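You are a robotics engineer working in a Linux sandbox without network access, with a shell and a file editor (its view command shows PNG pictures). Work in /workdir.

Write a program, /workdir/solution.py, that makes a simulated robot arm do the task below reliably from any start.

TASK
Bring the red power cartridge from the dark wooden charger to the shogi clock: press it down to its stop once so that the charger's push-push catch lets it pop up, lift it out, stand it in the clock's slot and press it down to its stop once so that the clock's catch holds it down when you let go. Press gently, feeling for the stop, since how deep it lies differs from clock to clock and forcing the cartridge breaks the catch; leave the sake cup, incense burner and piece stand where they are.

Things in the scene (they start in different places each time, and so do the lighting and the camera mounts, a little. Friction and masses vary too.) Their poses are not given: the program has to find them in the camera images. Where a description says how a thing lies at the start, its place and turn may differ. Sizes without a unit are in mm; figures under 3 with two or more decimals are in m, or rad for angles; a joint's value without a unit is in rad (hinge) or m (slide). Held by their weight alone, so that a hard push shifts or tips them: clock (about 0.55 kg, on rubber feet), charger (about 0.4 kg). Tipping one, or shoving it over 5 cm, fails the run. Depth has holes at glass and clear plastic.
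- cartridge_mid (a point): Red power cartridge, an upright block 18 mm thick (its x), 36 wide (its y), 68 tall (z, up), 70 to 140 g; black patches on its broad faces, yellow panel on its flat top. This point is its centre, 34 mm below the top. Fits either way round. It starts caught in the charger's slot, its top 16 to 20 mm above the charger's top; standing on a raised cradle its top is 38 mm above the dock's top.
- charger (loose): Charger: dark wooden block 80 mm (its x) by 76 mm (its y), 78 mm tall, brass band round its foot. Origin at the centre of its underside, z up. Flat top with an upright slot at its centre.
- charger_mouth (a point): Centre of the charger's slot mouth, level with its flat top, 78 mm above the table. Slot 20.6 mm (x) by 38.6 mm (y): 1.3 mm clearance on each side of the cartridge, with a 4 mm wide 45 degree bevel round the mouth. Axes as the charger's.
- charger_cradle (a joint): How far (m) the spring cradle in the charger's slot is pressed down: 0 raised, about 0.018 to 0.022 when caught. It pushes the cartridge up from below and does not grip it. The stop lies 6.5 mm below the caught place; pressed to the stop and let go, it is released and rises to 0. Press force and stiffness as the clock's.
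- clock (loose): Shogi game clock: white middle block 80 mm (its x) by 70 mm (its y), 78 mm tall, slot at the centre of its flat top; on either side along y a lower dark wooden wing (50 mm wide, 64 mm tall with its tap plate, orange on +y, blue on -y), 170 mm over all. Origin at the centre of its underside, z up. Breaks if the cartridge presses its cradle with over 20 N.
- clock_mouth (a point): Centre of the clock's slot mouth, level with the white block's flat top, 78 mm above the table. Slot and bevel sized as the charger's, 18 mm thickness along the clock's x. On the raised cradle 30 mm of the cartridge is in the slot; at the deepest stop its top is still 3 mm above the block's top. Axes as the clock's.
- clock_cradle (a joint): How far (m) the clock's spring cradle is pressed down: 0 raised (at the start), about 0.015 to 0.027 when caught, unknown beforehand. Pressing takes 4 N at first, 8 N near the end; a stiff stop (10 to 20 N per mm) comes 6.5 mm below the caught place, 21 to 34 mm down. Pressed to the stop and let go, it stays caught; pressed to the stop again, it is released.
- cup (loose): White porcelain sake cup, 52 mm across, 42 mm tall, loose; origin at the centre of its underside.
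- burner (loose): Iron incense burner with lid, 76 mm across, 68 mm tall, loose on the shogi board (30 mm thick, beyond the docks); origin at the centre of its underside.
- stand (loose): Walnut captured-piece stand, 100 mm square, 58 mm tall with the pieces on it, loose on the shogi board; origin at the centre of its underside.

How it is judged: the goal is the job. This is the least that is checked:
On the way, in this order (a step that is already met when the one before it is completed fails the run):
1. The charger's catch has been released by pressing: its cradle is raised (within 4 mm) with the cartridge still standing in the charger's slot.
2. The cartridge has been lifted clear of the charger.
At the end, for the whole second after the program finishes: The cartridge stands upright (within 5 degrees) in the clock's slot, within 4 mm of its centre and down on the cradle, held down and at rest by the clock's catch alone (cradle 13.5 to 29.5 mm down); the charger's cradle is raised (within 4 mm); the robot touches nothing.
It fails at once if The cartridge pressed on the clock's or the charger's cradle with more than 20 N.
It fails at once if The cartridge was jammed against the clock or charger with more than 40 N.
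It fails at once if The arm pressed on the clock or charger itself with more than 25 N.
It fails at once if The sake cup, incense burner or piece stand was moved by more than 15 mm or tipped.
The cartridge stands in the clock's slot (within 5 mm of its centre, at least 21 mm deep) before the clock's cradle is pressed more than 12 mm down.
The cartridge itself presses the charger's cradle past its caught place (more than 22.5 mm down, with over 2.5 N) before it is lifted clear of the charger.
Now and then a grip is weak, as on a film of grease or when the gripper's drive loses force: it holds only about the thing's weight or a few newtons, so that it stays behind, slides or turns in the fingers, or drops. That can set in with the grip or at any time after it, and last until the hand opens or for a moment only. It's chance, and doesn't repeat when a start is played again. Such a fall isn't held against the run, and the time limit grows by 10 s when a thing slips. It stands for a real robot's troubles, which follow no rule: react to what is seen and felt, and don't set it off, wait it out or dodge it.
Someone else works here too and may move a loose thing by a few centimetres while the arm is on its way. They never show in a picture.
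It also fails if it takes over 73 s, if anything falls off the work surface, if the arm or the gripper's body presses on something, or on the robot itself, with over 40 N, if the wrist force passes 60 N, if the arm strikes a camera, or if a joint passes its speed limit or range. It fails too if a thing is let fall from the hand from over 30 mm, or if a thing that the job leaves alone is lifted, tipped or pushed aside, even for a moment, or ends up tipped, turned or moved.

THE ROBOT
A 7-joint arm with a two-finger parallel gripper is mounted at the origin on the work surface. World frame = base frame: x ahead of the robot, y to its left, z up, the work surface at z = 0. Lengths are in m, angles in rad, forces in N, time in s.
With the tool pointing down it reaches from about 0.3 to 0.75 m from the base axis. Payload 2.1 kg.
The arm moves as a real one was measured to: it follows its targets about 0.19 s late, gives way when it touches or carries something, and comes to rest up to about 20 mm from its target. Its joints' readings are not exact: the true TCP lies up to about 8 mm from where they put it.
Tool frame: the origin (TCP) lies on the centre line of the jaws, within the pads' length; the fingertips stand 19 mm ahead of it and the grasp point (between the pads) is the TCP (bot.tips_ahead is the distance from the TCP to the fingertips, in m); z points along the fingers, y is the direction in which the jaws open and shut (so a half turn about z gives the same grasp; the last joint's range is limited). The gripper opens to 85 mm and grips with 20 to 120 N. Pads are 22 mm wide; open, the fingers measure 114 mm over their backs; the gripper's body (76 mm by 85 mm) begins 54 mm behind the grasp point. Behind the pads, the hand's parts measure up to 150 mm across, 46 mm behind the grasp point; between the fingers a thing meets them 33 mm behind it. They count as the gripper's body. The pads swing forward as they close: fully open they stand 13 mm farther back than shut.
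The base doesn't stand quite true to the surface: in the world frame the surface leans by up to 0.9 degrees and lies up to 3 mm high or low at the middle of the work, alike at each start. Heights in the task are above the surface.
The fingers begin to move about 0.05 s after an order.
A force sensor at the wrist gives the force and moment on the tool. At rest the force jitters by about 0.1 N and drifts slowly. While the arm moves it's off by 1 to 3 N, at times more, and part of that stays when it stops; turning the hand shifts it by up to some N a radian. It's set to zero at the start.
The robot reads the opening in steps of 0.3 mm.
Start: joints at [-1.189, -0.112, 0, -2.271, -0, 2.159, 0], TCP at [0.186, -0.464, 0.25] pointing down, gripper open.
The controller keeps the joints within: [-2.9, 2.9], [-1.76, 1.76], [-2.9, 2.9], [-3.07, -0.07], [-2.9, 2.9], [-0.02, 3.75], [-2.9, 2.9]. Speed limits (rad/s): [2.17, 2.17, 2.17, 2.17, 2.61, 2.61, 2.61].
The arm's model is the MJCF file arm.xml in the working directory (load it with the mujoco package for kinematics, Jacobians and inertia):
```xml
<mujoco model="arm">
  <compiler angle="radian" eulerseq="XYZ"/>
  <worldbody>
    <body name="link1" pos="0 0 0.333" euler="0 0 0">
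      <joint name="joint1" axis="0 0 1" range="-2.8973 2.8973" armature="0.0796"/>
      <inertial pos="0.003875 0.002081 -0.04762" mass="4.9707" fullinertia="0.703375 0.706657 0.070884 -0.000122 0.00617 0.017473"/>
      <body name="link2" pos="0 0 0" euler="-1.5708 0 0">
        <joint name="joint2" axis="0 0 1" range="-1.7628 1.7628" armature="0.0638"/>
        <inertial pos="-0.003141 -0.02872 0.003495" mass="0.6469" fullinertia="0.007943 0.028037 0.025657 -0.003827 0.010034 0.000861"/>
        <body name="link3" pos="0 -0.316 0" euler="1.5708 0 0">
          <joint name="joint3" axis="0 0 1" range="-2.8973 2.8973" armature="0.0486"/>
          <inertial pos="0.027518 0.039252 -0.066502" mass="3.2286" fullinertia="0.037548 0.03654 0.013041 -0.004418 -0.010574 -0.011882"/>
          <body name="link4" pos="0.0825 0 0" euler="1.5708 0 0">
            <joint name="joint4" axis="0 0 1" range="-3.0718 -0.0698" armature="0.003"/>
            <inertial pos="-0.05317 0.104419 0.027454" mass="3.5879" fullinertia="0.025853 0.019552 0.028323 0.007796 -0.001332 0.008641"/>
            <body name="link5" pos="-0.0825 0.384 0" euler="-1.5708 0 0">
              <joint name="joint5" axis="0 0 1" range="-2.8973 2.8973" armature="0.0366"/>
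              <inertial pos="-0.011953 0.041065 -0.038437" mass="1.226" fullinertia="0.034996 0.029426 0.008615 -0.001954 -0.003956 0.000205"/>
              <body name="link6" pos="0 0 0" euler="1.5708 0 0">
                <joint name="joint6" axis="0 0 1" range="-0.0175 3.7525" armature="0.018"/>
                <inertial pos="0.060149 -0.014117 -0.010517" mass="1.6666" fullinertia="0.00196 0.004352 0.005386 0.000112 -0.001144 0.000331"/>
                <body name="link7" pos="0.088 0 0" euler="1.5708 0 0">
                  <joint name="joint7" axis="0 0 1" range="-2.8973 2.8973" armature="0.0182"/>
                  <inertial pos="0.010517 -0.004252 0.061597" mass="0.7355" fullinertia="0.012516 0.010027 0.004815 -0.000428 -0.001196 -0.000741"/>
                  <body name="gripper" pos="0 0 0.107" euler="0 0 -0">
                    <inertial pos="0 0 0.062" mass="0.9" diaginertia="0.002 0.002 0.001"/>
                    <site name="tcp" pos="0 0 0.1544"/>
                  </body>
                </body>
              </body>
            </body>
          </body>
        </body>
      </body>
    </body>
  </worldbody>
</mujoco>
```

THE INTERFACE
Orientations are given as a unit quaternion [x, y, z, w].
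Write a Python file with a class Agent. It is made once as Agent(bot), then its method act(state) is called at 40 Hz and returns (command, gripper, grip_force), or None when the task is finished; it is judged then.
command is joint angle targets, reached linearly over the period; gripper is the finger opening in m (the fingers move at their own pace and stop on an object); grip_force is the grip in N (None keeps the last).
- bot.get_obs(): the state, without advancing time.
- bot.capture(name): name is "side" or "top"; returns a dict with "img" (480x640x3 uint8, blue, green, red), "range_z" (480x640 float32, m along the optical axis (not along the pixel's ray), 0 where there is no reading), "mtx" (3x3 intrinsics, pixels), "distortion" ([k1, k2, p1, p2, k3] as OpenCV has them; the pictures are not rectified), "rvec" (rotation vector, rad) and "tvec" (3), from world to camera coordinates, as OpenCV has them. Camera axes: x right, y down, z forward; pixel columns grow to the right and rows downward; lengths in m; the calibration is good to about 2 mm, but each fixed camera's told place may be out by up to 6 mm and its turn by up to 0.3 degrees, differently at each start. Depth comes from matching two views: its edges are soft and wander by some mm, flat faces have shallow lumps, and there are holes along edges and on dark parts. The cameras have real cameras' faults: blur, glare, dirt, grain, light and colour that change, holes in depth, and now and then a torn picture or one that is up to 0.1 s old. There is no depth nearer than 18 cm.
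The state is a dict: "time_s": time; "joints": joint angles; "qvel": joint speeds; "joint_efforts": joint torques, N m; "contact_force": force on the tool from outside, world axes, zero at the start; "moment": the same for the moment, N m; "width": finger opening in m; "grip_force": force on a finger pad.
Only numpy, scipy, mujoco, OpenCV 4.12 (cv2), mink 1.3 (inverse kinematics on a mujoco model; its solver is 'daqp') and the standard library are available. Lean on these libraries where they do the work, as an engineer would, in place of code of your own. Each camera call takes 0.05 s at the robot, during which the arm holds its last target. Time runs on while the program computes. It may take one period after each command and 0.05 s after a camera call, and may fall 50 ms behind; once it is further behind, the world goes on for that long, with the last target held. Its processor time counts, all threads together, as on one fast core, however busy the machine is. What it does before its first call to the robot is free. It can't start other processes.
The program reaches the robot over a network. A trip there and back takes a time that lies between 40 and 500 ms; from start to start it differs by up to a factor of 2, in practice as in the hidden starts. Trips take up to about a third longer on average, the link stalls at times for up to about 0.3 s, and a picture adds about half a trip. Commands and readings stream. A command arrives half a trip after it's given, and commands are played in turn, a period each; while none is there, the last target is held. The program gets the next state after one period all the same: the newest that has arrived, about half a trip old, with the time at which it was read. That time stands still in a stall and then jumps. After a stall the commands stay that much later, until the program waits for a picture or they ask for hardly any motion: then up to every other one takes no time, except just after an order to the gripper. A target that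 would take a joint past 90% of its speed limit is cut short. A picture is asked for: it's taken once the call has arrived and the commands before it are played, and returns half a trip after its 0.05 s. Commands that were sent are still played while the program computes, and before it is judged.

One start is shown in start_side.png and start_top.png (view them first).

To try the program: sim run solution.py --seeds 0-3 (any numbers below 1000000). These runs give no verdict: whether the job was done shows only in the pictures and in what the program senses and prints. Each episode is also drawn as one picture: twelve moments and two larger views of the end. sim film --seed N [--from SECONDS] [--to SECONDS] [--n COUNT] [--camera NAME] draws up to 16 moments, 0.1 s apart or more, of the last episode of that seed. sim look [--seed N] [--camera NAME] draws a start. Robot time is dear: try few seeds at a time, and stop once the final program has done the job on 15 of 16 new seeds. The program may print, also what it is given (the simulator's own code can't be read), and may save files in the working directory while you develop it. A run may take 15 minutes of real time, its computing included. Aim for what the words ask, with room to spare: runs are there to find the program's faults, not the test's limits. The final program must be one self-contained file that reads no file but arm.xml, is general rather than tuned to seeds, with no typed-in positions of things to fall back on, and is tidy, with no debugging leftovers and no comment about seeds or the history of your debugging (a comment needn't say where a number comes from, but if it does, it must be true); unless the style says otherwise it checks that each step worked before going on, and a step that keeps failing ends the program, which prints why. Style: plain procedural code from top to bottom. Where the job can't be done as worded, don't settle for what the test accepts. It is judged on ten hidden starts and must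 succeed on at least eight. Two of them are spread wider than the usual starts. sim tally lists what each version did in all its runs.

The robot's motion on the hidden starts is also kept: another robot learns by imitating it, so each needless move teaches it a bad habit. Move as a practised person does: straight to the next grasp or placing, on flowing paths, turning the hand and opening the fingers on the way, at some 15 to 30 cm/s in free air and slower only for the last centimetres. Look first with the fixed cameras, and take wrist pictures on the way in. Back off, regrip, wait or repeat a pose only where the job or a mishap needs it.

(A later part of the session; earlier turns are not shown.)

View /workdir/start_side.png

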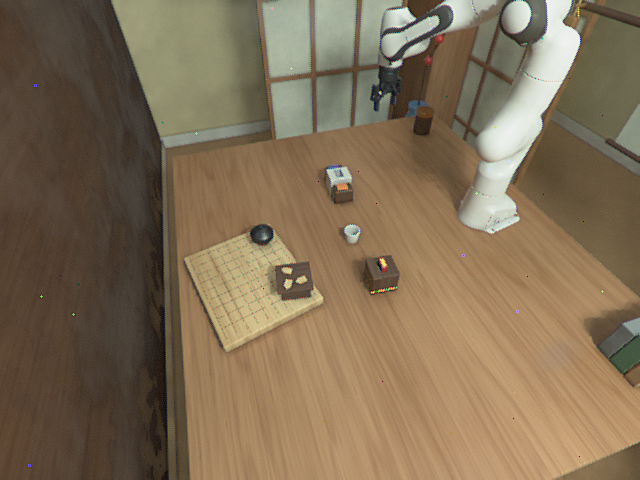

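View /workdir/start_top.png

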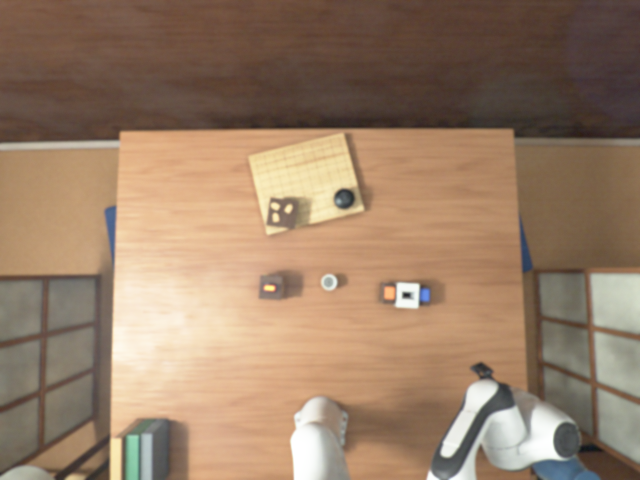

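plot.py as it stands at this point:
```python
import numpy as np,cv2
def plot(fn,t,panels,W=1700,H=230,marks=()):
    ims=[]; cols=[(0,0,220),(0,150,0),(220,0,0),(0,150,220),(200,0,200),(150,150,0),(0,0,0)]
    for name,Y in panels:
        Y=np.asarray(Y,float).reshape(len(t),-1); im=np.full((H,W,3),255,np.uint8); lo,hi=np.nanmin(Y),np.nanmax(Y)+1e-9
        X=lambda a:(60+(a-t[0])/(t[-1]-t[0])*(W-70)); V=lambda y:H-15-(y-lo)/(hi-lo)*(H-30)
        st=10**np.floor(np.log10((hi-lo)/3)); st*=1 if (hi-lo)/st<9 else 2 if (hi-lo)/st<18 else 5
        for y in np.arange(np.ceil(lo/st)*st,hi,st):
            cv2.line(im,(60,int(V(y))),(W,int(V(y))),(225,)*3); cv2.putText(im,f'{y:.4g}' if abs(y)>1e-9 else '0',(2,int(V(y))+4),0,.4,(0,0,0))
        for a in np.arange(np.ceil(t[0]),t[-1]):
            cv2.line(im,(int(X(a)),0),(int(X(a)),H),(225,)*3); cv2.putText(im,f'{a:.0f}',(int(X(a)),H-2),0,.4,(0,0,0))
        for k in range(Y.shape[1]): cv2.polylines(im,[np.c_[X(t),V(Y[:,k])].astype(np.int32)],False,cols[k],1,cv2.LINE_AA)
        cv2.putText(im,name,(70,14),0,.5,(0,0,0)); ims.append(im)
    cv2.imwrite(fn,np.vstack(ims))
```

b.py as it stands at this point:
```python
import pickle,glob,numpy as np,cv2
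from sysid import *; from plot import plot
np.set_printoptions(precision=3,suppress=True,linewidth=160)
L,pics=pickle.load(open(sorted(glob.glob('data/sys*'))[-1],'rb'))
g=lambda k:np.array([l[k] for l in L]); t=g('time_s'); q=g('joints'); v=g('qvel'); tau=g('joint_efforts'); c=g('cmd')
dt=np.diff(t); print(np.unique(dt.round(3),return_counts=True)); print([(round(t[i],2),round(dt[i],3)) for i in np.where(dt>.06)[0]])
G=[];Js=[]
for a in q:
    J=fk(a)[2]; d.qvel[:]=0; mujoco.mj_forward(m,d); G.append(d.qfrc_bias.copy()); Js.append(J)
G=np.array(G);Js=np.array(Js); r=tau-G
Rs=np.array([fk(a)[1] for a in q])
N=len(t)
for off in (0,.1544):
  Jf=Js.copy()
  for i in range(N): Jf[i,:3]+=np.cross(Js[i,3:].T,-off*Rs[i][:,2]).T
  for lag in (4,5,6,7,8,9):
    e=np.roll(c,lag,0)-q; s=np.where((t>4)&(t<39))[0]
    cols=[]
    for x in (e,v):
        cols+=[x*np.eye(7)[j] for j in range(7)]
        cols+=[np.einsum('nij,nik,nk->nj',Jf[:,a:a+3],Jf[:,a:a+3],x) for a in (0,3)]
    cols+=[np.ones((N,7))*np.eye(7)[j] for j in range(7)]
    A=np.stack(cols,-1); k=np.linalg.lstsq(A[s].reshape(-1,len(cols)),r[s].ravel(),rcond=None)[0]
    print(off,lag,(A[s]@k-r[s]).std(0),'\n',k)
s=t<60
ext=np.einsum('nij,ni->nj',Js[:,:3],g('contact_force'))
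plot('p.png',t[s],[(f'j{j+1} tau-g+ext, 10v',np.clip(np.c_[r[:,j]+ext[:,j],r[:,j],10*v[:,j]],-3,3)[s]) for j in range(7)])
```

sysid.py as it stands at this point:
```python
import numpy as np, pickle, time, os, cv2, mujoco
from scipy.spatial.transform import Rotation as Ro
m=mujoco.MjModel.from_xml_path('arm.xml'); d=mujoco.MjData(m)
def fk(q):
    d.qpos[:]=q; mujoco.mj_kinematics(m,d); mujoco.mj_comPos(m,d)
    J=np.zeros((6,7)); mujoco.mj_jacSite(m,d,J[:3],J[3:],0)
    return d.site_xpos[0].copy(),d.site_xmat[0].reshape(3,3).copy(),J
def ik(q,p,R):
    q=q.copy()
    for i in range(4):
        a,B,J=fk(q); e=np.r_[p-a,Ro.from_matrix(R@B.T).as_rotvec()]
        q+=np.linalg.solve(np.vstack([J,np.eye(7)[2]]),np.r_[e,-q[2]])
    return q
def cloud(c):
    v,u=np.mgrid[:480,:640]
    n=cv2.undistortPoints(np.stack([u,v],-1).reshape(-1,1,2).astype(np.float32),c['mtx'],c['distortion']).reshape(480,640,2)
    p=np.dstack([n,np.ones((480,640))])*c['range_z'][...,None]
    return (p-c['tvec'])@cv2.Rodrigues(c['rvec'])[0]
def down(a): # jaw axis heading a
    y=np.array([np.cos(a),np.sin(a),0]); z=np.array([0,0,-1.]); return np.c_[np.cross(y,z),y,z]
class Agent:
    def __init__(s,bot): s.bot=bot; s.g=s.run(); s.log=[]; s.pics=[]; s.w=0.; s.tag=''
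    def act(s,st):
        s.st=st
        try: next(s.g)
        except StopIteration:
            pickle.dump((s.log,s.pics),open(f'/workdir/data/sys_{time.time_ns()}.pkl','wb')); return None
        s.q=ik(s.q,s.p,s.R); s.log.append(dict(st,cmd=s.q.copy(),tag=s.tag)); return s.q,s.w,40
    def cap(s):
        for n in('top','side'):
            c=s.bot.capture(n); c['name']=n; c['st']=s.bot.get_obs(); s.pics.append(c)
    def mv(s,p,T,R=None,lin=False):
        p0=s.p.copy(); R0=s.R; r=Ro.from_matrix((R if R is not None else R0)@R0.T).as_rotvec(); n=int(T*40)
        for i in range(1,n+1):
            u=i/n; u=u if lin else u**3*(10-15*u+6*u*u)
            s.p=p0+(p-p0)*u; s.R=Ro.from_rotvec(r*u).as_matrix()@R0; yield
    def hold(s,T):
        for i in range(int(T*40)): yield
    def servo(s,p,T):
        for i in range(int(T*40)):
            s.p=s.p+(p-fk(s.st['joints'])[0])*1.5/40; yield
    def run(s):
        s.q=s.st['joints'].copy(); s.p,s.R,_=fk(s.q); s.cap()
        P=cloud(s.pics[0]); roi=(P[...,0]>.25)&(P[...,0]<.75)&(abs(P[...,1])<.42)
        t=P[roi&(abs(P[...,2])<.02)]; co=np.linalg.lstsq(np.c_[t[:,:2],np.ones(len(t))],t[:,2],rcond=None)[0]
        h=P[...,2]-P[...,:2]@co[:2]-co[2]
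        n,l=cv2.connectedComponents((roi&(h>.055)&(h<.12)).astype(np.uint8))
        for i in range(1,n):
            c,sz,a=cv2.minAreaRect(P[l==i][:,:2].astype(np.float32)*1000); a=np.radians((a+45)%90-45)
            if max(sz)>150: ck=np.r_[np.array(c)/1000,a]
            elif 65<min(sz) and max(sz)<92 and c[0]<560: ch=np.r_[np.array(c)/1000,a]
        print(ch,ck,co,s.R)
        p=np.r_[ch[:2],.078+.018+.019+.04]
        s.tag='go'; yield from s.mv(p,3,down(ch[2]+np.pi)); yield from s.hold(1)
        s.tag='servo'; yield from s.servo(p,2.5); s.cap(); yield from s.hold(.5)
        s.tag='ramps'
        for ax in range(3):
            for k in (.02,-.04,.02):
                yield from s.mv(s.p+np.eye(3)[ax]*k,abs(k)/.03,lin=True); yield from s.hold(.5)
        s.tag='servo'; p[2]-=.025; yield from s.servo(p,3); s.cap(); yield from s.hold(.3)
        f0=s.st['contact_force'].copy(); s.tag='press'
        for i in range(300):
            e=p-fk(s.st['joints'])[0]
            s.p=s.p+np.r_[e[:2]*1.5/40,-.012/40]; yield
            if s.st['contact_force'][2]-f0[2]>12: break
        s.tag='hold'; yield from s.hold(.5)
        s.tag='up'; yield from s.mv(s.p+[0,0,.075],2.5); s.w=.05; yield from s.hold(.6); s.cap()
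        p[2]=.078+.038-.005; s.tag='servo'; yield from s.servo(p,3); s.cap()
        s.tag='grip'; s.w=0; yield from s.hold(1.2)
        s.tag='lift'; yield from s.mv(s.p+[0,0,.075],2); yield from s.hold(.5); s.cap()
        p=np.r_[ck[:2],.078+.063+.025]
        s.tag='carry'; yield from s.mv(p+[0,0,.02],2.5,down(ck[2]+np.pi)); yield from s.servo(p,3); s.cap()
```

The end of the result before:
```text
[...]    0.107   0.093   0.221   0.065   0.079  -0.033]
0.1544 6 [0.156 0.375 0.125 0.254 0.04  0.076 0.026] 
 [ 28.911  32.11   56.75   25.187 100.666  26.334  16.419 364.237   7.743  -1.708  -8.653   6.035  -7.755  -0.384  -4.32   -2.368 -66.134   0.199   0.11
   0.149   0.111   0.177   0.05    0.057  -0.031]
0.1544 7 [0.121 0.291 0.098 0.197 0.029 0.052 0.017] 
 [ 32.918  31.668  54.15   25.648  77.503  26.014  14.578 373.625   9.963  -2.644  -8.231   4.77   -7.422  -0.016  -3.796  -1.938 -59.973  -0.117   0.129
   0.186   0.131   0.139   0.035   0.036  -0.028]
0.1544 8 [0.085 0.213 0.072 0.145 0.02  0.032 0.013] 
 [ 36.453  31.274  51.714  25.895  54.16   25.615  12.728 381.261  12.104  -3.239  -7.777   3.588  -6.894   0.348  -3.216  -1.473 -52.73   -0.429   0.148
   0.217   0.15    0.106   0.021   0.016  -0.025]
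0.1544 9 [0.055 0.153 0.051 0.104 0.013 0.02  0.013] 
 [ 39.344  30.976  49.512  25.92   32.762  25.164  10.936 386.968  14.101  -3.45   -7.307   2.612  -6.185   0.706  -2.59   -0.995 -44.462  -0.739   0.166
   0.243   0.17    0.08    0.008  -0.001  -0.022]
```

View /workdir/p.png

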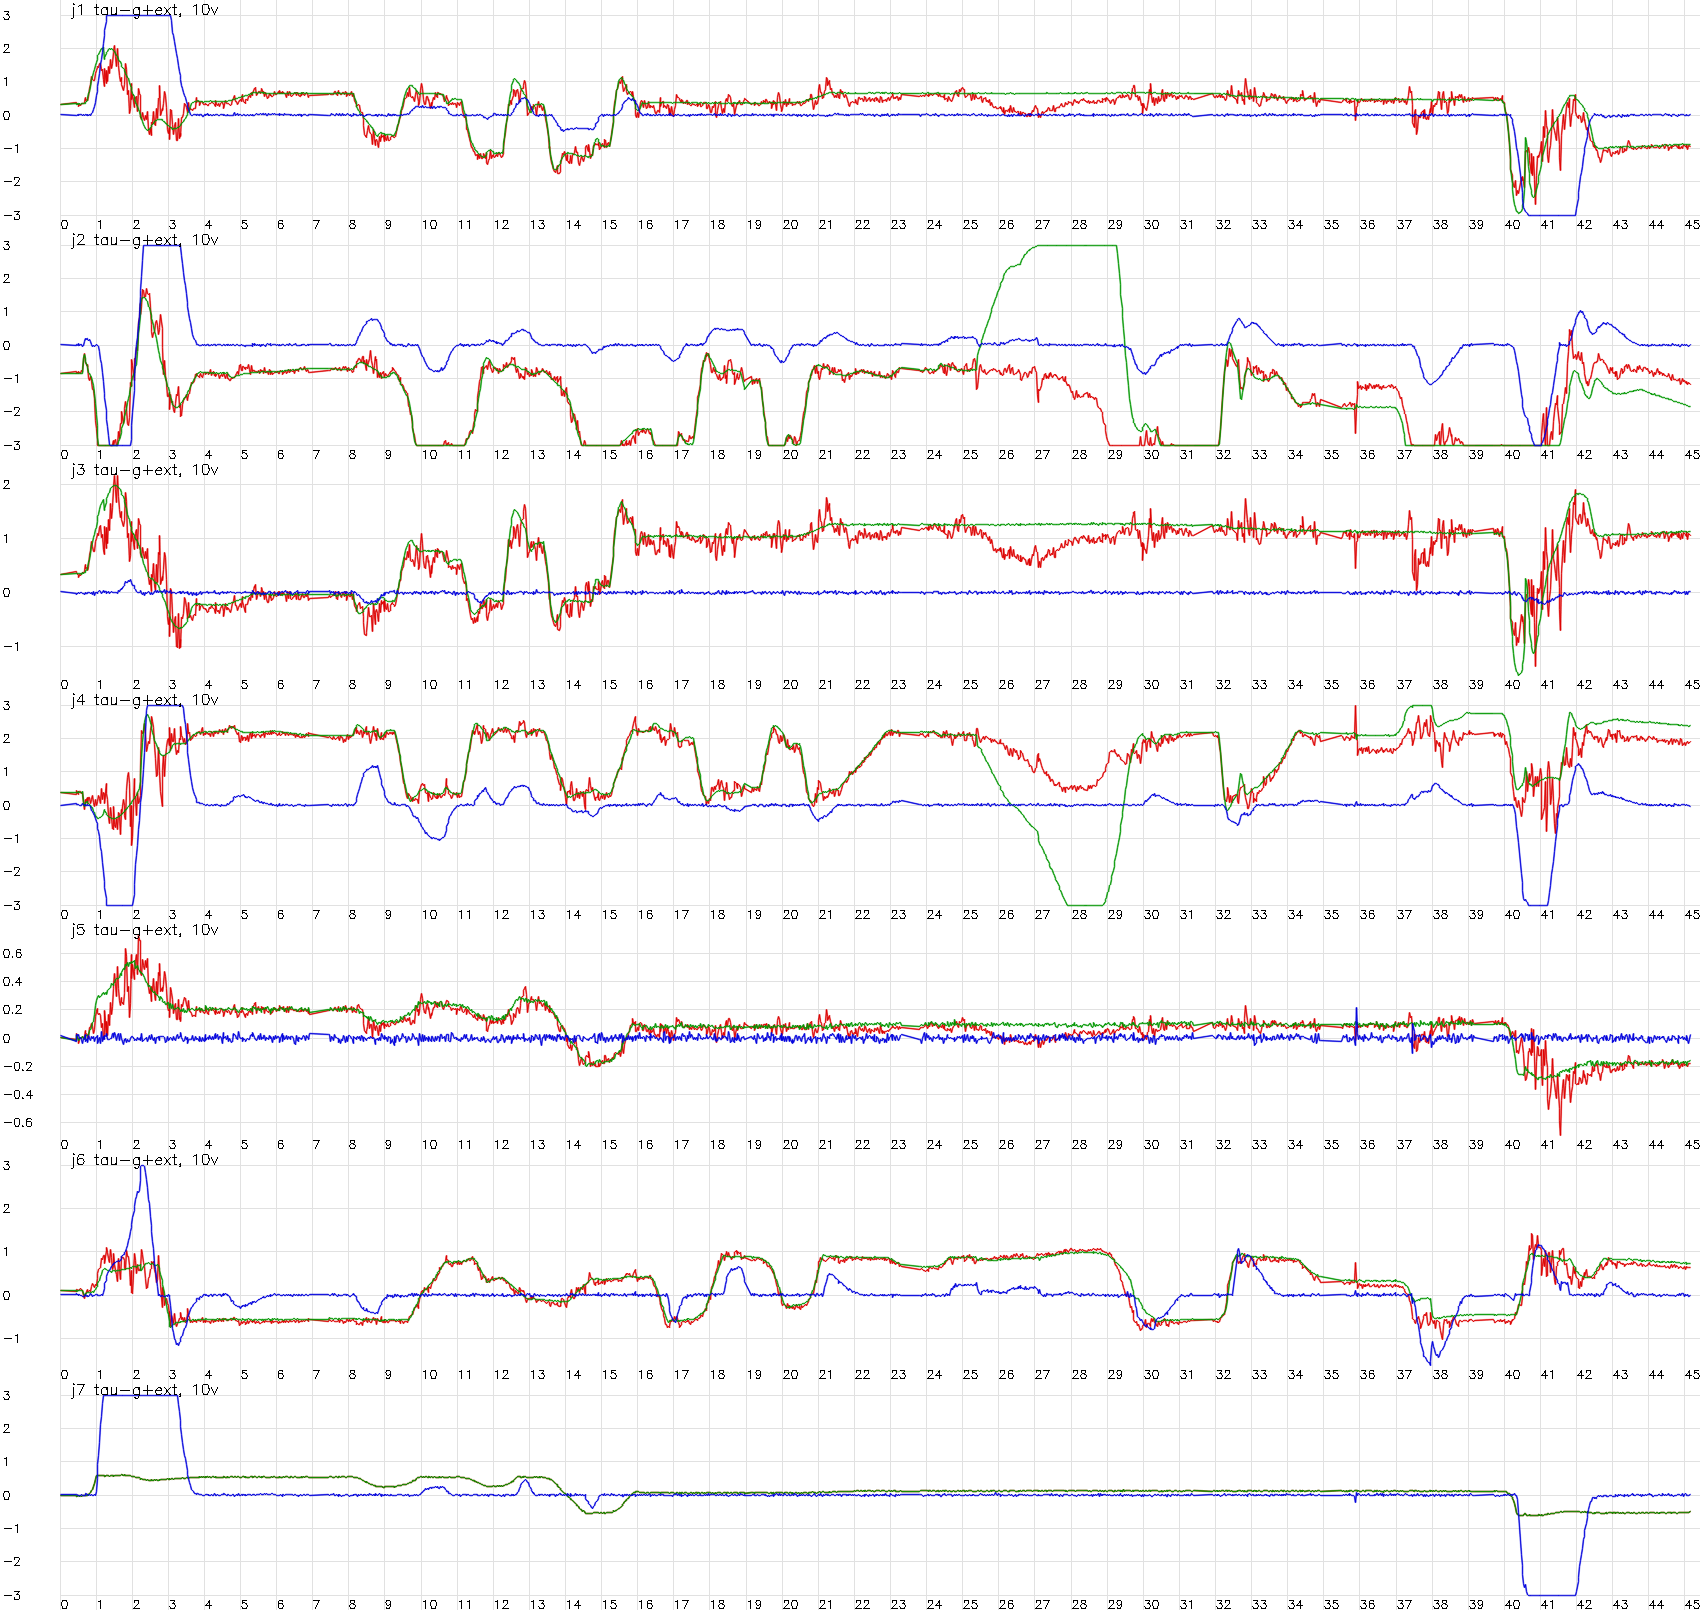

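```bash
cd /workdir; python - <<'E'
s=open('sysid.py').read()
s=s[:s.index("    def run(s):")].replace("s.q=ik(s.q,s.p,s.R); s.log.append(dict(st,cmd=s.q.copy(),tag=s.tag)); return s.q,s.w,40","s.q=ik(s.q,s.p,s.R); s.log.append(dict(st,cmd=s.q+s.dq,tag=s.tag)); return s.q+s.dq,s.w,40").replace("for n in('top','side')","for n in('side',)")
s+='''    def wig(s,T):
        n=int(T*40)
        for i in range(n+1):
            t=i/40; s.dq=np.array([.06,.05,.08,.08,.15,.13,.15])*np.sin(2*np.pi*t*np.array([.31,.37,.43,.27,.35,.47,.4]))*min(1,t,T-t); yield
    def run(s):
        s.q=s.st['joints'].copy(); s.p,s.R,_=fk(s.q); s.dq=np.zeros(7); s.cap()
        for p in ([.42,-.25,.24],[.55,.28,.24]):
            p=np.array(p); s.w=0
            yield from s.mv(p,2.5,down(np.pi+.4)); yield from s.hold(.5); s.cap()
            yield from s.wig(8)
            yield from s.mv(p-[0,0,.05],1,down(np.pi-.4)); yield from s.hold(.5); s.cap()
            s.w=.018; yield from s.mv(p-[0,0,.05],.7,down(np.pi)); yield from s.hold(.5); s.cap()
            s.w=.036; yield from s.mv(p,1.2,down(np.pi+1.1)); yield from s.hold(.5); s.cap()
'''
open('sysid2.py','w').write(s)
E
sim run sysid2.py --seeds 1-1
cat > b.py <<'E'
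import pickle,glob,numpy as np,cv2
from sysid import *; from plot import plot
from scipy.signal import savgol_filter
np.set_printoptions(precision=3,suppress=True,linewidth=160)
L,pics=pickle.load(open(sorted(glob.glob('data/sys*'))[-1],'rb'))
g=lambda k:np.array([l[k] for l in L]); t=g('time_s'); q=g('joints'); v=g('qvel'); tau=g('joint_efforts'); c=g('cmd')
tt=np.arange(0,t[-1],.025); vv=np.stack([np.interp(tt,t,x) for x in v.T],1); aa=savgol_filter(vv,7,2,deriv=1,delta=.025,axis=0); acc=np.stack([np.interp(t,tt,x) for x in aa.T],1)
G=[];ID=[];C=[]
for a,b,e,ta in zip(q,v,acc,tau):
    _,R,J=fk(a); d.qvel[:]=b; mujoco.mj_forward(m,d); G.append(d.qfrc_bias.copy()); o=np.zeros(7); mujoco.mj_mulM(m,d,o,e.copy()); ID.append(o)
    J[:3]+=np.cross(J[3:].T,-.1544*R[:,2]).T
    K=np.diag([40,30,50,25,35,25,10])+J.T@np.diag([400]*3+[15]*3)@J; D=np.diag([4,6,5,5,3,2,1])+J.T@np.diag([37]*3+[2]*3)@J
    C.append(a+np.linalg.solve(K,ta-G[-1]+D@b))
r=tau-np.array(G)-np.array(ID); C=np.array(C)
for j in range(7):
  for s in ((t>3)&(t<12),(t>20)&(t<29)):
    a=r[s&(v[:,j]>.02),j]; b=r[s&(v[:,j]<-.02),j]; print(j+1,'bias %.2f fr %.2f sd %.2f %.2f'%((a.mean()+b.mean())/2,(a.mean()-b.mean())/2,a.std(),b.std()))
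for lag in range(2,12): e=(np.roll(c,lag,0)-C)[20:]; print(lag,e.mean(0)*1e3,e.std(0)*1e3)
im=np.full((800,1600,3),255,np.uint8)
for j in range(7):
    o=np.array([j%4*400+200,j//4*400+200])
    for k in range(-3,4): cv2.line(im,tuple(o+[-190,k*55]),tuple(o+[190,k*55]),(200,)*3 if k else (0,0,0))
    for a,b,x in zip(v[:,j],r[:,j],t):
        if abs(a)<.38: cv2.circle(im,tuple((o+[a*500,-b*55]).astype(int)),1,(255,0,0) if x<18 else (0,0,255))
cv2.imwrite('p.png',im)
ims=[]
for c in pics[1:]:
    p=fk(c['st']['joints'])[0]; u=cv2.projectPoints(p[None],c['rvec'],c['tvec'],c['mtx'],c['distortion'])[0].ravel(); i=u.astype(int)
    a=cv2.resize(c['img'][i[1]-55:i[1]+25,i[0]-40:i[0]+40],None,fx=6,fy=6,interpolation=cv2.INTER_NEAREST); cv2.circle(a,tuple(((u-i+[40.5,55.5])*6).astype(int)),3,(0,255,0),-1); ims.append(a)
cv2.imwrite('v0.png',np.vstack([np.hstack(ims[:4]),np.hstack(ims[4:])]))
E
python b.py
```

View /workdir/p.png

View /workdir/v0.png

```text
seed 1: ran (34.18 s)
  peaks (forces smoothed over 0.04 s; joint_speed as a share of its limit): {'wrist_N': 1.37, 'joint_speed': 0.62}
seed 1 drawn, picture: /workdir/pics/film_9_1.png
1 run
1 bias -0.12 fr 0.91 sd 0.06 0.07
1 bias -0.28 fr 0.83 sd 0.16 0.19
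2 bias -1.55 fr 1.04 sd 0.12 0.09
2 bias -1.89 fr 1.11 sd 0.22 0.16
3 bias 0.71 fr 0.76 sd 0.06 0.07
3 bias 0.55 fr 0.65 sd 0.15 0.15
4 bias 1.03 fr 0.87 sd 0.12 0.16
4 bias 1.27 fr 0.82 sd 0.16 0.21
5 bias -0.01 fr 0.81 sd 0.03 0.03
5 bias 0.09 fr 0.80 sd 0.03 0.03
6 bias -0.07 fr 0.68 sd 0.05 0.07
6 bias 0.06 fr 0.67 sd 0.08 0.10
7 bias 0.00 fr 0.53 sd 0.02 0.03
7 bias -0.00 fr 0.52 sd 0.04 0.04
2 [ 9.167 -0.876 -1.626  0.18  -0.242 -0.035  5.451] [31.283 16.236 18.069 19.714 26.274 32.733 88.479]
3 [ 7.822 -1.171 -1.626 -0.178 -0.242  0.024  4.696] [27.103 13.855 15.624 16.851 22.389 28.159 75.795]
4 [ 6.473 -1.465 -1.626 -0.535 -0.242  0.083  3.938] [22.913 11.466 13.168 13.981 18.482 23.543 63.015]
5 [ 5.121 -1.758 -1.626 -0.89  -0.242  0.141  3.178] [18.716  9.078 10.71  11.11  14.559 18.892 50.158]
6 [ 3.767 -2.049 -1.626 -1.243 -0.242  0.2    2.415] [14.517  6.704  8.267  8.254 10.626 14.217 37.245]
7 [ 2.41  -2.339 -1.626 -1.595 -0.242  0.257  1.649] [10.325  4.386  5.88   5.453  6.696  9.534 24.31 ]
8 [ 1.052 -2.627 -1.626 -1.946 -0.241  0.315  0.882] [ 6.168  2.327  3.684  2.897  2.84   4.893 11.459]
9 [-0.308 -2.915 -1.626 -2.296 -0.241  0.372  0.113] [2.272 1.876 2.335 2.047 1.661 1.305 3.269]
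10 [-1.67  -3.202 -1.626 -2.644 -0.241  0.43  -0.657] [ 2.832  3.685  3.201  4.142  5.38   4.932 15.153]
11 [-3.033 -3.489 -1.626 -2.992 -0.241  0.487 -1.429] [ 6.827  5.963  5.284  6.873  9.3    9.573 28.048]
```

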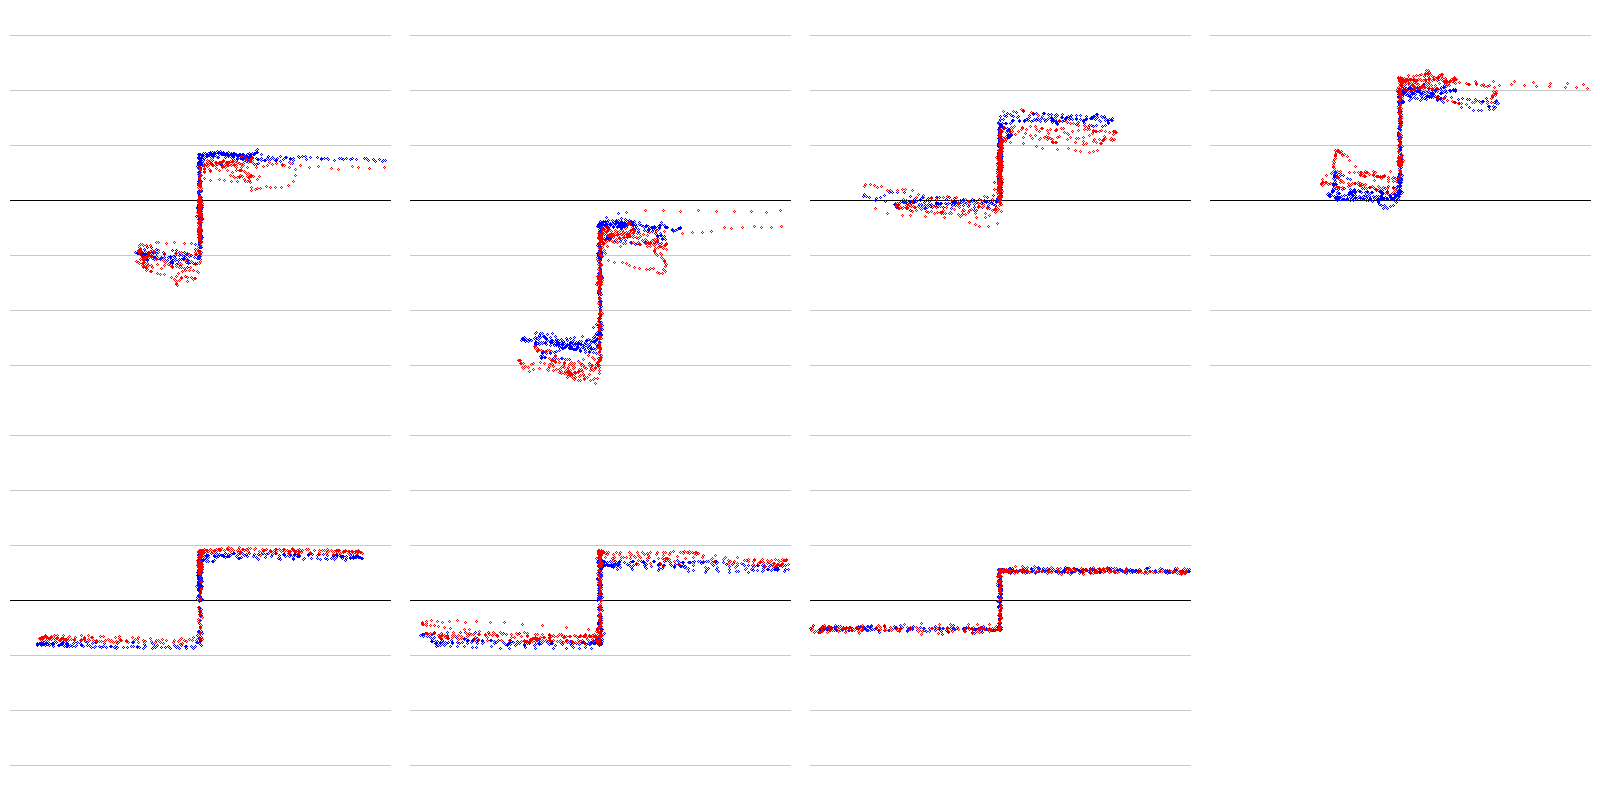

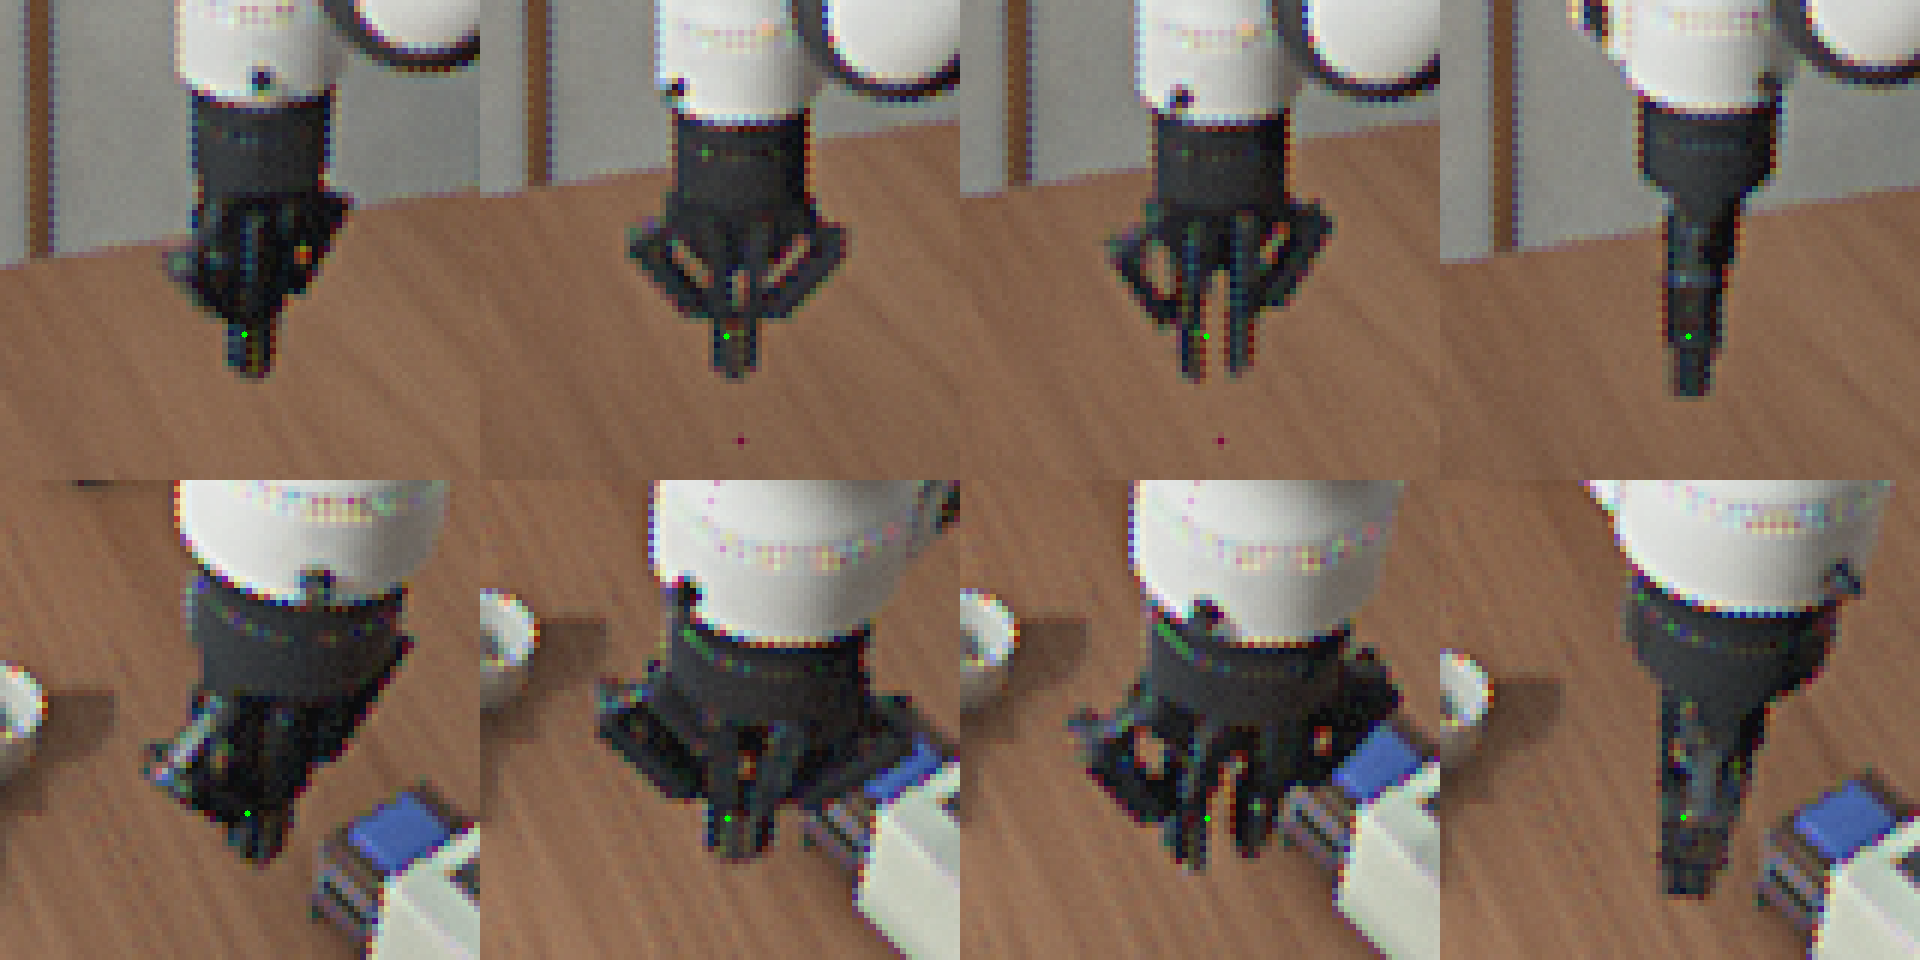

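```bash
cd /workdir; cat > c.py <<'E'
import pickle,glob,numpy as np,cv2
from sysid import *
from scipy.signal import savgol_filter
from scipy.optimize import least_squares
np.set_printoptions(precision=3,suppress=True,linewidth=160)
for f in sorted(glob.glob('data/sys*')):
  L,pics=pickle.load(open(f,'rb'))
  g=lambda k:np.array([l[k] for l in L]); t=g('time_s'); q=g('joints'); v=g('qvel'); c=g('cmd'); F=g('contact_force')
  tt=np.arange(0,t[-1],.025); vv=np.stack([np.interp(tt,t,x) for x in v.T],1); aa=savgol_filter(vv,7,2,deriv=1,delta=.025,axis=0); acc=np.stack([np.interp(t,tt,x) for x in aa.T],1)
  for lag in (9,9.5,10,10.5,11):
    cc=np.stack([np.interp(np.arange(len(t))-lag,np.arange(len(t)),x) for x in c.T],1)
    A=[];B=[]
    for i in range(len(t)):
        if t[i]>35 or np.linalg.norm(F[i])>1 or abs(v[i]).max()>.5: continue
        _,R,J=fk(q[i]); d.qvel[:]=0; mujoco.mj_forward(m,d); o=np.zeros(7); mujoco.mj_mulM(m,d,o,acc[i].copy())
        J[:3]+=np.cross(J[3:].T,-.1544*R[:,2]).T
        K=np.diag([40,30,50,25,35,25,10])+J.T@np.diag([400]*3+[15]*3)@J; D=np.diag([4,6,5,5,3,2,1])+J.T@np.diag([37]*3+[2]*3)@J
        r=K@(cc[i]-q[i])-D@v[i]-o
        for j in range(7):
            if abs(v[i,j])>.012: A.append(np.r_[np.eye(7)[j]*np.sign(v[i,j]),np.eye(7)[j],J[2,j]]); B.append(r[j])
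    A=np.array(A);B=np.array(B); k=least_squares(lambda k:A@k-B,np.zeros(15),loss='soft_l1',f_scale=.05).x
    print(lag,k,np.array([np.median(abs(A@k-B)[A[:,j]!=0]) for j in (0,1,2,3,5,6)]))
E
python c.py; python - <<'E'
import mink,inspect
print(inspect.signature(mink.solve_ik)); print([a for a in dir(mink) if a[0].isupper()])
E
```

```text
9 [ 1.047  1.379  4.747  1.006  1.307  0.736  0.545 -0.471 -0.373  4.303 -0.138  0.636 -0.105  0.019  3.17 ] [0.052 0.081 0.039 0.049 0.013 0.006]
9.5 [ 0.968  1.338  5.986  0.954  3.519  0.735  0.541 -0.453 -0.059  5.579 -0.351 -3.421 -0.152  0.018  3.69 ] [0.041 0.069 0.033 0.041 0.014 0.005]
10 [  0.89    1.301  -0.848   0.906 -10.095   0.733   0.537  -0.439   0.158  -1.218  -0.495   1.297  -0.184   0.016   4.045] [0.049 0.073 0.032 0.044 0.014 0.007]
10.5 [ 0.806  1.27   0.412  0.859 -2.901  0.731  0.532 -0.429  0.256  0.081 -0.556 10.611 -0.2    0.015  4.204] [0.059 0.082 0.035 0.057 0.014 0.009]
11 [ 0.716  1.243  1.929  0.807 -9.59   0.729  0.529 -0.415  0.342  1.64  -0.607  1.199 -0.213  0.015  4.34 ] [0.077 0.095 0.035 0.083 0.015 0.01 ]
9 [ 0.934  1.116  0.737  0.904  0.751  0.687  0.512 -0.45   0.03   0.338 -0.468  0.019 -0.321  0.022  3.602] [0.119 0.103 0.116 0.114 0.058 0.028]
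9.5 [ 0.735  1.059  0.511  0.82   0.645  0.593  0.459 -0.451  0.043  0.303 -0.463  0.016 -0.338  0.028  3.607] [0.259 0.183 0.205 0.193 0.103 0.062]
10 [ 0.539  1.017  0.277  0.733  0.537  0.487  0.401 -0.454  0.031  0.268 -0.458  0.021 -0.354  0.039  3.59 ] [0.403 0.244 0.297 0.262 0.177 0.102]
10.5 [ 0.346  0.977  0.021  0.639  0.425  0.366  0.341 -0.435 -0.041  0.245 -0.405  0.03  -0.354  0.049  3.452] [0.536 0.304 0.394 0.329 0.26  0.141]
11 [ 0.15   0.938 -0.234  0.538  0.311  0.247  0.281 -0.417 -0.045  0.223 -0.414  0.038 -0.364  0.061  3.451] [0.683 0.369 0.509 0.409 0.349 0.181]
(configuration: mink.configuration.Configuration, tasks: Sequence[mink.tasks.task.BaseTask], dt: float, solver: str, damping: float = 1e-12, safety_break: bool = False, limits: Optional[Sequence[mink.limits.limit.Limit]] = None, constraints: Optional[Sequence[mink.tasks.task.Task]] = None, **kwargs) -> numpy.ndarray
['AxisAlignTask', 'CollisionAvoidanceLimit', 'ComTask', 'Configuration', 'ConfigurationLimit', 'Constraint', 'DampingTask', 'DofFreezingTask', 'EqualityConstraintTask', 'FRAME_TO_ENUM', 'FRAME_TO_JAC_FUNC', 'FRAME_TO_POS_ATTR', 'FRAME_TO_XMAT_ATTR', 'FrameTask', 'FreeJointVelocityLimit', 'IntegrationTimestepNotSet', 'InvalidConstraint', 'InvalidDamping', 'InvalidFrame', 'InvalidGain', 'InvalidKeyframe', 'InvalidMocapBody', 'InvalidTarget', 'KineticEnergyRegularizationTask', 'Limit', 'LimitDefinitionError', 'LookAtTask', 'MatrixLieGroup', 'MinkError', 'NoSolutionFound', 'NotWithinConfigurationLimits', 'Objective', 'PostureTask', 'RelativeFrameTask', 'SE3', 'SO3', 'SUPPORTED_FRAMES', 'TargetNotSet', 'Task', 'TaskDefinitionError', 'UnsupportedFrame', 'VelocityLimit']
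```

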